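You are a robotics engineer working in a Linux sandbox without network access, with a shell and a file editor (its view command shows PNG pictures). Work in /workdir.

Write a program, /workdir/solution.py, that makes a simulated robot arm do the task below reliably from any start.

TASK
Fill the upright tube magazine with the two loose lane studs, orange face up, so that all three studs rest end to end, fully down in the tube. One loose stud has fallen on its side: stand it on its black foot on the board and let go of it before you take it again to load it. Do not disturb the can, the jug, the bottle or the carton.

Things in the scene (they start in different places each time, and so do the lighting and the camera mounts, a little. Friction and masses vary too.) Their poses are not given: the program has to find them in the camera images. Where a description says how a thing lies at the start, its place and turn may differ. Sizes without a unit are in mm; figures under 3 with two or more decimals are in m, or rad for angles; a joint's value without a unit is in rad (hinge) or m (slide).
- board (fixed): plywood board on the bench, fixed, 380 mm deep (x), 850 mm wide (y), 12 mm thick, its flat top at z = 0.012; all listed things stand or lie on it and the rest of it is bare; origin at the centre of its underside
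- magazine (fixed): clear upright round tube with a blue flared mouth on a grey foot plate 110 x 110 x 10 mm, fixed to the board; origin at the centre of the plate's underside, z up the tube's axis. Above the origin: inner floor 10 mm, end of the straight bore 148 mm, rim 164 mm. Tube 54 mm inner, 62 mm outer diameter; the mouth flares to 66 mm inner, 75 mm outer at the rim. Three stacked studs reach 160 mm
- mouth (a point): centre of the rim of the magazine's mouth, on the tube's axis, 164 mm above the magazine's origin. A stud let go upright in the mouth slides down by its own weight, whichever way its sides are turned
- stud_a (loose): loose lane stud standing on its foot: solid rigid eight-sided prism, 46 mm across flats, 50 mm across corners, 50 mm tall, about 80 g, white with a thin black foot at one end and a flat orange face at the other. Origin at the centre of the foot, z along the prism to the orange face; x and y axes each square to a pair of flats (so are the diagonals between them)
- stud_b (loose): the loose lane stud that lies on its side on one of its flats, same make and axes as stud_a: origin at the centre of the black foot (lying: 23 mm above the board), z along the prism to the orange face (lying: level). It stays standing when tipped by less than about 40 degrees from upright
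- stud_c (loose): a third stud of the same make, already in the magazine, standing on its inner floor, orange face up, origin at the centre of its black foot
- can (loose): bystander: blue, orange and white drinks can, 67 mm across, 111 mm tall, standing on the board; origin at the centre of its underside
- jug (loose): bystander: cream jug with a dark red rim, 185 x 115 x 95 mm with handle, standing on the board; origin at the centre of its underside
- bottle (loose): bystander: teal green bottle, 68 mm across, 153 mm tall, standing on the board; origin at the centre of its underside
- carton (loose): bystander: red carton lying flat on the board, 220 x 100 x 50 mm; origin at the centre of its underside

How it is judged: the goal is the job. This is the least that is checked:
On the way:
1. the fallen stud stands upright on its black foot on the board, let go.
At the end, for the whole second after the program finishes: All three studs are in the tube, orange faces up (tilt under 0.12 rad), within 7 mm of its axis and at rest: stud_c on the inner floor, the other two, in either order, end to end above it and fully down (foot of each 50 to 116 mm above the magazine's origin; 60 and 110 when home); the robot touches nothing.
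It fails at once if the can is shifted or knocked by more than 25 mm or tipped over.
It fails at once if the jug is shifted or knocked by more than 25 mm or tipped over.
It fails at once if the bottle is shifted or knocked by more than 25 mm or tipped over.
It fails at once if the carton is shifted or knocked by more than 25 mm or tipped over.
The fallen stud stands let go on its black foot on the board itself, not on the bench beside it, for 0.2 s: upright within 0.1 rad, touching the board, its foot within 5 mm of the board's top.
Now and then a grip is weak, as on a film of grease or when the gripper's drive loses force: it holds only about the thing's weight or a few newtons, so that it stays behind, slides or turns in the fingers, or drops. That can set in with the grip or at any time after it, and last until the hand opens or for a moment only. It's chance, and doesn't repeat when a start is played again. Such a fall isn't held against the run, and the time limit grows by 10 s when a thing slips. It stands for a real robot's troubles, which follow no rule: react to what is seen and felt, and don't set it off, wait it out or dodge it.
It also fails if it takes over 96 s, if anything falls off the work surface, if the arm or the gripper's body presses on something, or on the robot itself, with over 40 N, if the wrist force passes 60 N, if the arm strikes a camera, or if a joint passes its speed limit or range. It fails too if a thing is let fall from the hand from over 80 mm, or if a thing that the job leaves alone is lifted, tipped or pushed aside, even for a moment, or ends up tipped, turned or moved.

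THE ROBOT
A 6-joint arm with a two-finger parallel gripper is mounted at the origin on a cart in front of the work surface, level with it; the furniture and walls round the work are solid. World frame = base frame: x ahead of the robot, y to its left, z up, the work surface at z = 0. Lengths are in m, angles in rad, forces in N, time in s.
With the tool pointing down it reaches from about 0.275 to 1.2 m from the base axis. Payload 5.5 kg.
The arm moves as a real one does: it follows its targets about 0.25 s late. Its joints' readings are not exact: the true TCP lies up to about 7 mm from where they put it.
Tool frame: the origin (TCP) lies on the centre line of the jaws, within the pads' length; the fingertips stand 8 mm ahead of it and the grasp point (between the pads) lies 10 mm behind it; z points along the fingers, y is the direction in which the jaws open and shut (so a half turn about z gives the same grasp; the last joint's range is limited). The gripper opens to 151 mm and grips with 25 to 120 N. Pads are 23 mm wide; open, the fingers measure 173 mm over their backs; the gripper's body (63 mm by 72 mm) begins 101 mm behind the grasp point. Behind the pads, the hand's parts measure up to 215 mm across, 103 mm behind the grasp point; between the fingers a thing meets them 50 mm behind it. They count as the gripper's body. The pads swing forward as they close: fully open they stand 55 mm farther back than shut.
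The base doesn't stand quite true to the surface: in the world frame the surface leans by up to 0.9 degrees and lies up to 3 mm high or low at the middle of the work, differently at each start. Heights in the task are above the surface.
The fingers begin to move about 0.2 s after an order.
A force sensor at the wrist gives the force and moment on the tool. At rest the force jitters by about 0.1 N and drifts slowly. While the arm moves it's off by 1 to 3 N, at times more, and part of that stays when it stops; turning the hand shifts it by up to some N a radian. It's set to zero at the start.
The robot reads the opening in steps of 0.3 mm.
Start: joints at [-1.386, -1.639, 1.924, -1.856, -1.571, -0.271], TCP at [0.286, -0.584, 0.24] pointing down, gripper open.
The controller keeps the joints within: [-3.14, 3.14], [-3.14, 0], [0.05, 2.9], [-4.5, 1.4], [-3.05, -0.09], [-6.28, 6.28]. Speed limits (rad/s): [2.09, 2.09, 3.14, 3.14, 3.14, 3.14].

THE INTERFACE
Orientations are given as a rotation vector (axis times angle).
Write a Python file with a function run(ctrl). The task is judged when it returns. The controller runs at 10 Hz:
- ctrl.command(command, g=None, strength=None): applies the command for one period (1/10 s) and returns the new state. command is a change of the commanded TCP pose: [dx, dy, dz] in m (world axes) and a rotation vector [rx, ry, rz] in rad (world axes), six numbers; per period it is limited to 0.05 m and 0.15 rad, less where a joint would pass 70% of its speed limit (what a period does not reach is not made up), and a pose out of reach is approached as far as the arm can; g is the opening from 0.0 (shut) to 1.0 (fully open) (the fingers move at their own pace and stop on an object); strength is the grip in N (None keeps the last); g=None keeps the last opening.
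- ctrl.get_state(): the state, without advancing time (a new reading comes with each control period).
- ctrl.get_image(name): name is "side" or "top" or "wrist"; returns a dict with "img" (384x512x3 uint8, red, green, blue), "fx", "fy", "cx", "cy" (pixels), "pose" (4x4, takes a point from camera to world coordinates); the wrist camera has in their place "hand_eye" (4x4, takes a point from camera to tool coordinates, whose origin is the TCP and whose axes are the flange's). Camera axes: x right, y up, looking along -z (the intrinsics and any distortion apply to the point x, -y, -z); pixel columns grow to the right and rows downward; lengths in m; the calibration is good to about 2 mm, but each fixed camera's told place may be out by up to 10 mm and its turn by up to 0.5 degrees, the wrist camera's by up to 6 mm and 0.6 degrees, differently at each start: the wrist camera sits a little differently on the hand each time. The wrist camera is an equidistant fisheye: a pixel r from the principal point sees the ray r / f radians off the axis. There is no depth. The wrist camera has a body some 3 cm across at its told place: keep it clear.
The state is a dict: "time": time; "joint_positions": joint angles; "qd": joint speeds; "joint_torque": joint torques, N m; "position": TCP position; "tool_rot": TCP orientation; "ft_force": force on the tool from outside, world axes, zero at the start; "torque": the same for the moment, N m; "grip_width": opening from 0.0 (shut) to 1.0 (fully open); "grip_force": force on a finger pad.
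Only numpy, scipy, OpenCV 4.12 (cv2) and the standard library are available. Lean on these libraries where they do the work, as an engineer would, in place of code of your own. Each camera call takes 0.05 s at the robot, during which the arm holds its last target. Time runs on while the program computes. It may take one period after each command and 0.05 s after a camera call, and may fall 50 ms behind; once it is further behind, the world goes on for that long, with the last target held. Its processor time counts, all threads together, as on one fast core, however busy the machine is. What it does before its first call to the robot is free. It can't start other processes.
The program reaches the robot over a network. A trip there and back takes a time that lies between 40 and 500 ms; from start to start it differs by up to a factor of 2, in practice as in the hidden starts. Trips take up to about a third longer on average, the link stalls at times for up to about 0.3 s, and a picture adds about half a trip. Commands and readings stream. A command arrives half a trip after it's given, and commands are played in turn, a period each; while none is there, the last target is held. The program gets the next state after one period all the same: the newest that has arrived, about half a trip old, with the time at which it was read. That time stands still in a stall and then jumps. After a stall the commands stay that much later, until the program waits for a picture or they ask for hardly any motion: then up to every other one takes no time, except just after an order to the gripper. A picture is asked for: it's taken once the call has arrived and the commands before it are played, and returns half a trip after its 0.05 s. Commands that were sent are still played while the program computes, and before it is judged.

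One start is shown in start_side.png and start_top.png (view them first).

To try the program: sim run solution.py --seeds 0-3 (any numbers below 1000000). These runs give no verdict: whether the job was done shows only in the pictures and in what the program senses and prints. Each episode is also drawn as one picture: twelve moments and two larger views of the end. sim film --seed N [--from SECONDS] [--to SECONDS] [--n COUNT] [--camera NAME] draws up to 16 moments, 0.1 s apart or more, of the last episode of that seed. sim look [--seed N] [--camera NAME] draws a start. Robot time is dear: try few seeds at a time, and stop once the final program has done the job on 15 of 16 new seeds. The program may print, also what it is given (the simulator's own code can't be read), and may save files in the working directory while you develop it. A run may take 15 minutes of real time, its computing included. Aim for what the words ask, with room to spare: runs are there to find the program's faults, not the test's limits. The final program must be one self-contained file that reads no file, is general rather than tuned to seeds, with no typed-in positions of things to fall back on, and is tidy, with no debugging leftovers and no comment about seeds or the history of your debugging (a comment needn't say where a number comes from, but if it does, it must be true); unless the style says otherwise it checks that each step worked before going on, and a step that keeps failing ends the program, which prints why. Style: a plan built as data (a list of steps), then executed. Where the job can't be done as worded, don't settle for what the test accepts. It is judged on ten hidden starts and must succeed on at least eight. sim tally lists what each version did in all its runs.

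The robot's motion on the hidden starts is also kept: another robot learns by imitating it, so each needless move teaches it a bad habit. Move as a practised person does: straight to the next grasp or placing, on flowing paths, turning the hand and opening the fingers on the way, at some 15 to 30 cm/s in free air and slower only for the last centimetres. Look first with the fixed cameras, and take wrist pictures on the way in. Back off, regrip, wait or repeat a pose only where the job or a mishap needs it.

View /workdir/start_side.png

View /workdir/start_top.png

```bash
cd /workdir; ls -la; sim --help; sim run --help; sim look --help; sim film --help; nproc; python3 -V; python3 -c "import matplotlib"
```

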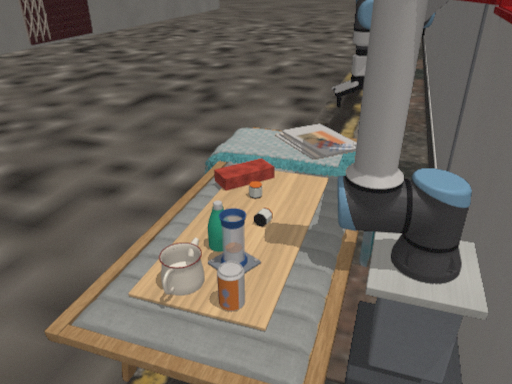

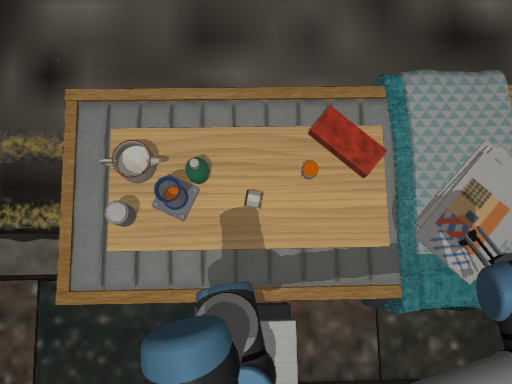

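```text
total 556
drwxr-xr-x  3 agent agent   4096 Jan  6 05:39 .
drwxr-xr-x 23 root  root    4096 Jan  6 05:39 ..
drwxr-xr-x  2 agent agent   4096 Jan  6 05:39 pics
-rw-r--r--  1 agent agent 296326 Jan  1  1970 start_side.png
-rw-r--r--  1 agent agent 255785 Jan  1  1970 start_top.png
usage: sim [-h] {run,look,film,tally} ...

positional arguments:
  {run,look,film,tally}

options:
  -h, --help            show this help message and exit
usage: sim run [-h] [--seeds SEEDS] [--film] program

positional arguments:
  program

options:
  -h, --help     show this help message and exit
  --seeds SEEDS
  --film
usage: sim look [-h] [--seed SEED] [--camera CAMERA]

options:
  -h, --help       show this help message and exit
  --seed SEED
  --camera CAMERA
usage: sim film [-h] [--seed SEED] [--from START] [--to STOP] [--n N]
                [--camera CAMERA]

options:
  -h, --help       show this help message and exit
  --seed SEED
  --from START
  --to STOP
  --n N
  --camera CAMERA
4
Python 3.13.15
Traceback (most recent call last):
  File "<string>", line 1, in <module>
    import matplotlib
ModuleNotFoundError: No module named 'matplotlib'
```

```bash
cd /workdir; mkdir -p d; cat > probe.py <<'E'
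import numpy as np, cv2, pickle, time
def run(ctrl):
    s=ctrl.get_state()
    ims={n:ctrl.get_image(n) for n in ("top","side","wrist")}
    np.set_printoptions(precision=4,suppress=True)
    print(s)
    for n in ims: print(n,{k:v for k,v in ims[n].items() if k!='img'})
    print(ctrl.get_state()['time'])
    pickle.dump((s,ims),open('d/start_%d.pkl'%(time.time()*1000),'wb'))
E
time sim run probe.py --seeds 0-1; ls d pics; sim look --seed 3; sim tally
```

```text
seed 0: ran (1.79 s)
  peaks (forces smoothed over 0.04 s; joint_speed as a share of its limit): {'wrist_N': 0.06, 'joint_speed': 0.0}
  printed:
    {'time': 0.0, 'joint_positions': array([-1.386 , -1.6387,  1.9242, -1.8563, -1.5708, -0.271 ]), 'qd': array([ 0.0007, -0.0006, -0.0011, -0.0003, -0.0011,  0.0002]), 'joint_torque': array([ -0.3045, -39.9701, -47.1895,  -4.5571,  -0.0089,   0.0098]), 'position': array([ 0.2861, -0.5836,  0.24  ]), 'tool_rot': array([-2.6659,  1.6621,  0.    ]), 'ft_force': array([0., 0., 0.]), 'torque': array([-0.    , -0.0005,  0.0003]), 'grip_force': 0.0, 'grip_width': 0.9990716180371354}
    top {'fx': 473.7549856231166, 'fy': 473.7549856231166, 'cx': 250.30248764468507, 'cy': 185.55899531943982, 'pose': array([[-0.0002,  0.9872, -0.1593,  0.354 ],
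           [-1.    , -0.0013, -0.0063, -0.0087],
           [-0.0064,  0.1593,  0.9872,  1.4264],
           [ 0.    ,  0.    ,  0.    ,  1.    ]])}
    side {'fx': 416.88564212256887, 'fy': 416.88564212256887, 'cx': 252.19087605721566, 'cy': 195.06000651902846, 'pose': array([[-0.9422,  0.1513, -0.2989,  0.1436],
           [-0.3348, -0.46  ,  0.8224,  1.0682],
           [-0.013 ,  0.8749,  0.4841,  0.7658],
           [ 0.    ,  0.    ,  0.    ,  1.    ]])}
    wrist {'fx': 297.3186396354542, 'fy': 297.3186396354542, 'cx': 254.79466466655586, 'cy': 189.08101133941108, 'hand_eye': array([[ 0.0005,  0.9348,  0.3552,  0.0963],
           [ 1.    , -0.0005,  0.0001, -0.0217],
           [ 0.0003,  0.3552, -0.9348, -0.2158],
           [ 0.    ,  0.    ,  0.    ,  1.    ]])}
    0.4583
seed 1: ran (1.77 s)
  peaks (forces smoothed over 0.04 s; joint_speed as a share of its limit): {'wrist_N': 0.05, 'joint_speed': 0.0}
  printed:
    {'time': 0.0, 'joint_positions': array([-1.386 , -1.6387,  1.9242, -1.8563, -1.5708, -0.271 ]), 'qd': array([-0.0001,  0.0004, -0.0019,  0.0007,  0.0009,  0.0006]), 'joint_torque': array([  0.4898, -40.5625, -47.0678,  -4.5321,   0.0615,   0.0229]), 'position': array([ 0.2861, -0.5837,  0.24  ]), 'tool_rot': array([ 2.6659, -1.6621,  0.    ]), 'ft_force': array([0., 0., 0.]), 'torque': array([0.0061, 0.004 , 0.0023]), 'grip_force': 0.0, 'grip_width': 0.9990716180371354}
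    top {'fx': 473.7549856231166, 'fy': 473.7549856231166, 'cx': 250.30248764468507, 'cy': 185.55899531943982, 'pose': array([[-0.019 ,  0.9922, -0.1233,  0.3661],
           [-0.9998, -0.0185,  0.0048, -0.0048],
           [ 0.0025,  0.1234,  0.9924,  1.4182],
           [ 0.    ,  0.    ,  0.    ,  1.    ]])}
    side {'fx': 416.88564212256887, 'fy': 416.88564212256887, 'cx': 252.19087605721566, 'cy': 195.06000651902846, 'pose': array([[-0.9484,  0.1626, -0.2723,  0.1708],
           [-0.3171, -0.4671,  0.8254,  1.0798],
           [ 0.0071,  0.8691,  0.4945,  0.7814],
           [ 0.    ,  0.    ,  0.    ,  1.    ]])}
    wrist {'fx': 297.3186396354542, 'fy': 297.3186396354542, 'cx': 254.79466466655586, 'cy': 189.08101133941108, 'hand_eye': array([[ 0.0005,  0.9348,  0.3552,  0.0963],
           [ 1.    , -0.0005,  0.0001, -0.0217],
           [ 0.0003,  0.3552, -0.9348, -0.2158],
           [ 0.    ,  0.    ,  0.    ,  1.    ]])}
    0.4333
2 run
d:
start_1799214475618.pkl
start_1799214475685.pkl

pics:
picture: /workdir/pics/look_1.png
version 1, probe.py: 2 runs, on seeds 0-1; peak wrist force 0 N, highest fall 0 mm, largest shift of a thing to be left alone 0 mm
The program as it stands hasn't run.

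real	0m8.164s
user	0m0.029s
sys	0m0.020s
```

```bash
cd /workdir; rm d/*; sed -i '/print/d' probe.py; for i in $(seq 0 15); do sim run probe.py --seeds $i >/dev/null; mv d/start_1*[0-9][0-9][0-9][0-9].pkl d/s$i.pkl; done; ls d pics
cat > mont.py <<'E'
import pickle,cv2,numpy as np
D=[pickle.load(open(f'd/s{i}.pkl','rb'))[1] for i in range(16)]
def m(name,sl,k,c):
    t=[cv2.resize(d[name]['img'][sl][...,::-1],None,fx=k,fy=k,interpolation=cv2.INTER_CUBIC) for d in D]
    return np.vstack([np.hstack(t[i:i+c]) for i in range(0,16,c)])
cv2.imwrite('top.png',m('top',np.s_[80:290,70:430],1.35,4))
cv2.imwrite('side.png',m('side',np.s_[120:350,90:380],1.6,4))
cv2.imwrite('wrist.png',D[0]['wrist']['img'][...,::-1])
E
python3 mont.py
```

View /workdir/top.png

View /workdir/side.png

View /workdir/wrist.png

```text
d:
s0.pkl
s1.pkl
s10.pkl
s11.pkl
s12.pkl
s13.pkl
s14.pkl
s15.pkl
s2.pkl
s3.pkl
s4.pkl
s5.pkl
s6.pkl
s7.pkl
s8.pkl
s9.pkl

pics:
look_1.png
```

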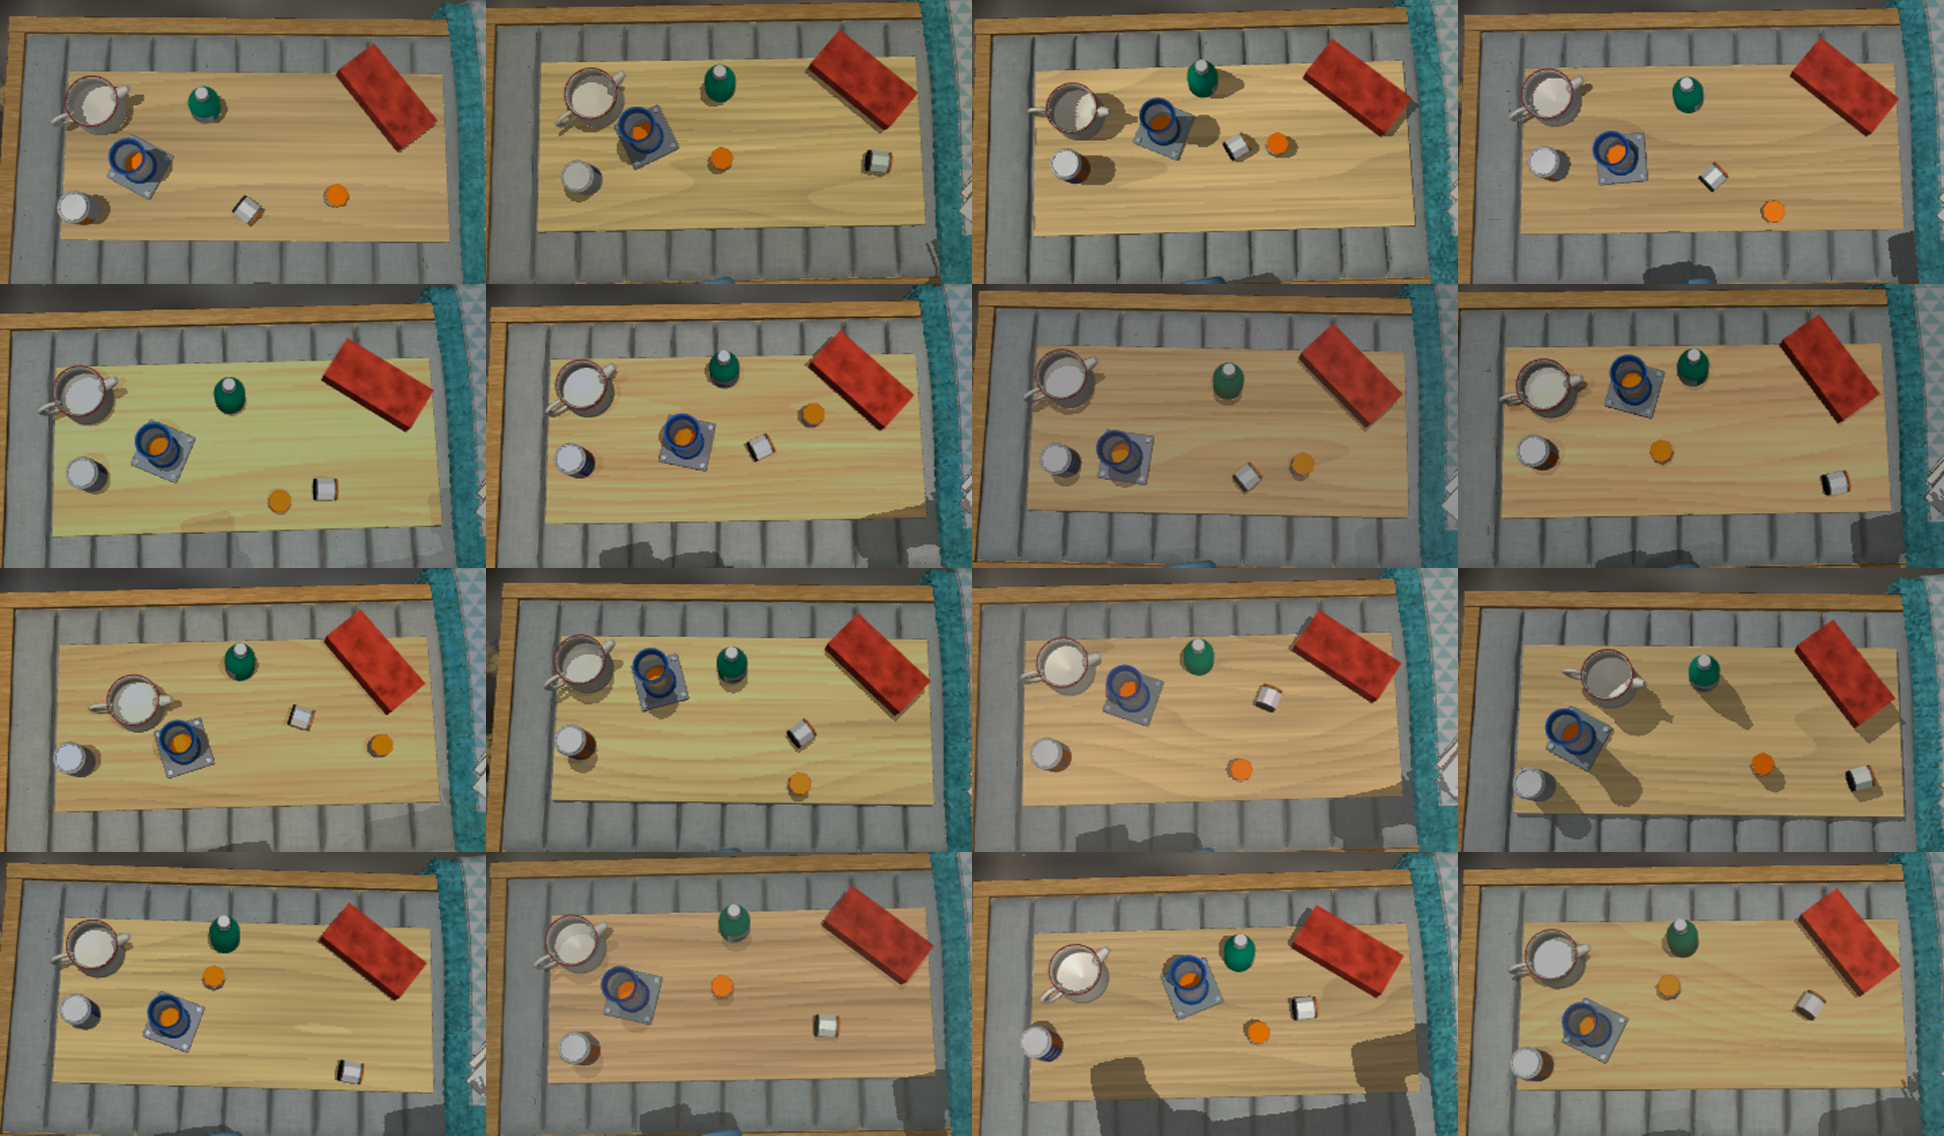

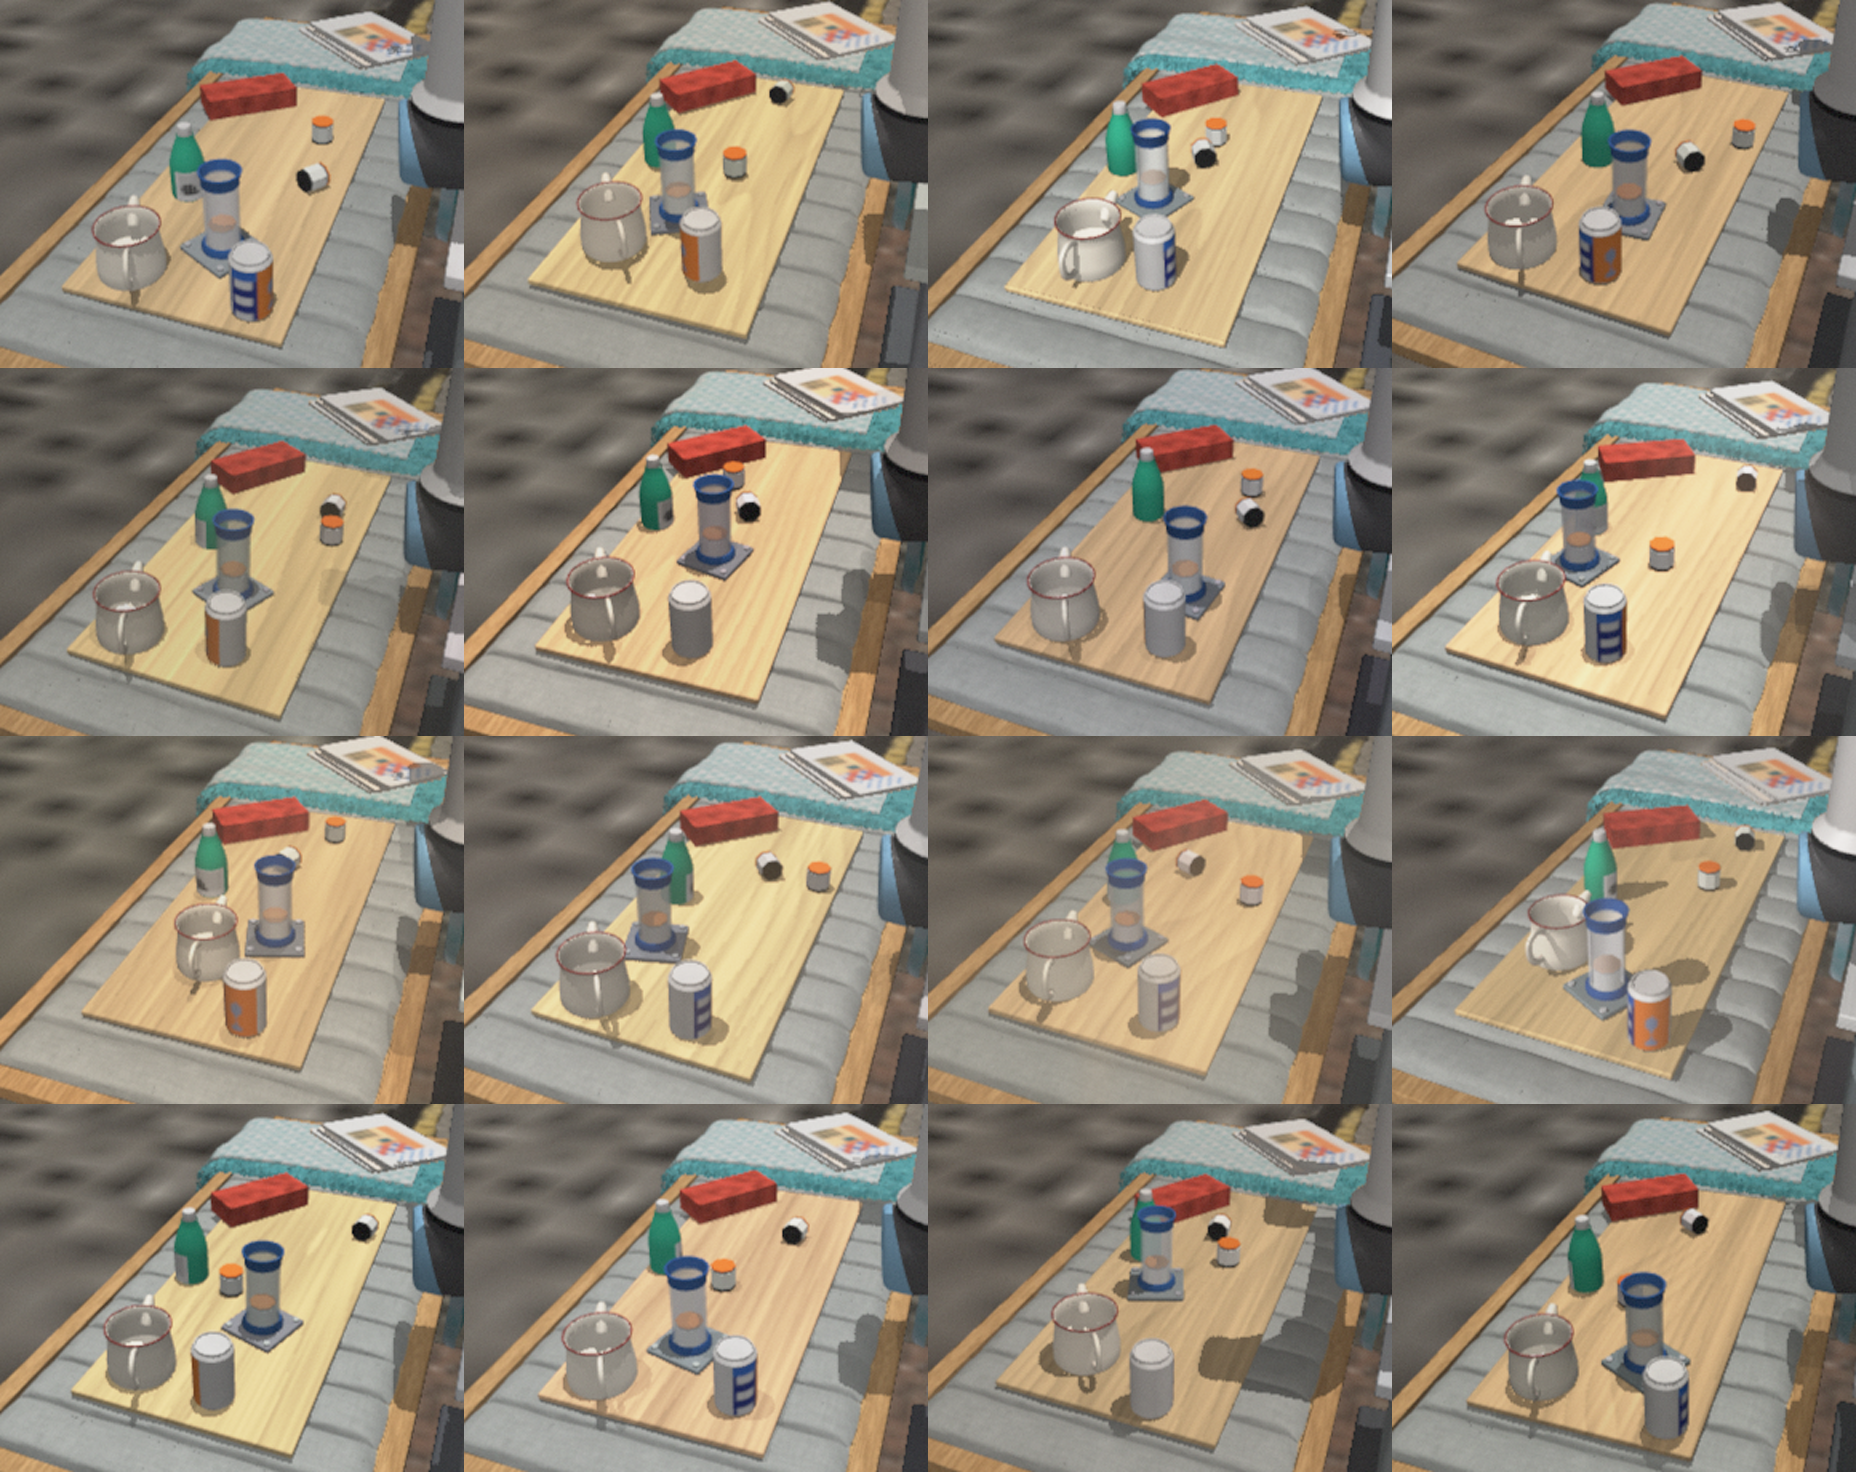

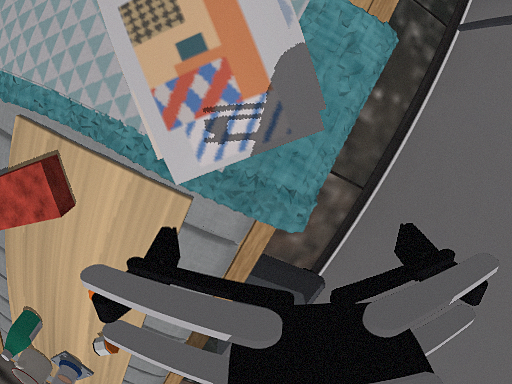

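```bash
cd /workdir; cat > t1.py <<'E'
import pickle,cv2,numpy as np
from scipy.spatial.transform import Rotation as R
np.set_printoptions(precision=4,suppress=True)
D=[pickle.load(open(f'd/s{i}.pkl','rb')) for i in range(16)]
s=D[0][0]
d=[.1807,0,0,.17415,.11985,.11655];a=[0,-.6127,-.57155,0,0,0];al=[np.pi/2,0,0,np.pi/2,-np.pi/2,0]
T=np.diag([-1.,-1,1,1])
for q,di,ai,A in zip(s['joint_positions'],d,a,al):
    c,sn=np.cos(q),np.sin(q);ca,sa=np.cos(A),np.sin(A)
    T=T@np.array([[c,-sn*ca,sn*sa,ai*c],[sn,c*ca,-c*sa,ai*sn],[0,sa,ca,di],[0,0,0,1]])
print(T,s['position'],R.from_rotvec(s['tool_rot']).as_matrix())
t=[x[1]['wrist']['img'][190:,:,::-1] for x in D]
cv2.imwrite('a.png',np.vstack([np.hstack(t[i:i+4]) for i in range(0,16,4)]))
t=[cv2.resize(D[i][1]['top']['img'][105:265,95:410,::-1],None,fx=3,fy=3,interpolation=cv2.INTER_NEAREST) for i in (2,6,10,11,14,4)]
cv2.imwrite('b.png',np.vstack([np.hstack(t[i:i+2]) for i in range(0,6,2)]))
im=D[0][1]['wrist']['img'][200:,60:,::-1]
cv2.imwrite('c.png',cv2.resize((255*(im/255.)**.6).astype('u1'),None,fx=4,fy=4,interpolation=cv2.INTER_NEAREST))
E
python3 t1.py
```

View /workdir/a.png

View /workdir/b.png

View /workdir/c.png

```text
[[-0.8979 -0.4402 -0.      0.2863]
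 [-0.4402  0.8979  0.     -0.584 ]
 [-0.      0.     -1.      0.5145]
 [ 0.      0.      0.      1.    ]] [ 0.2861 -0.5836  0.24  ] [[ 0.4402 -0.8979 -0.    ]
 [-0.8979 -0.4402  0.    ]
 [-0.     -0.     -1.    ]]
```

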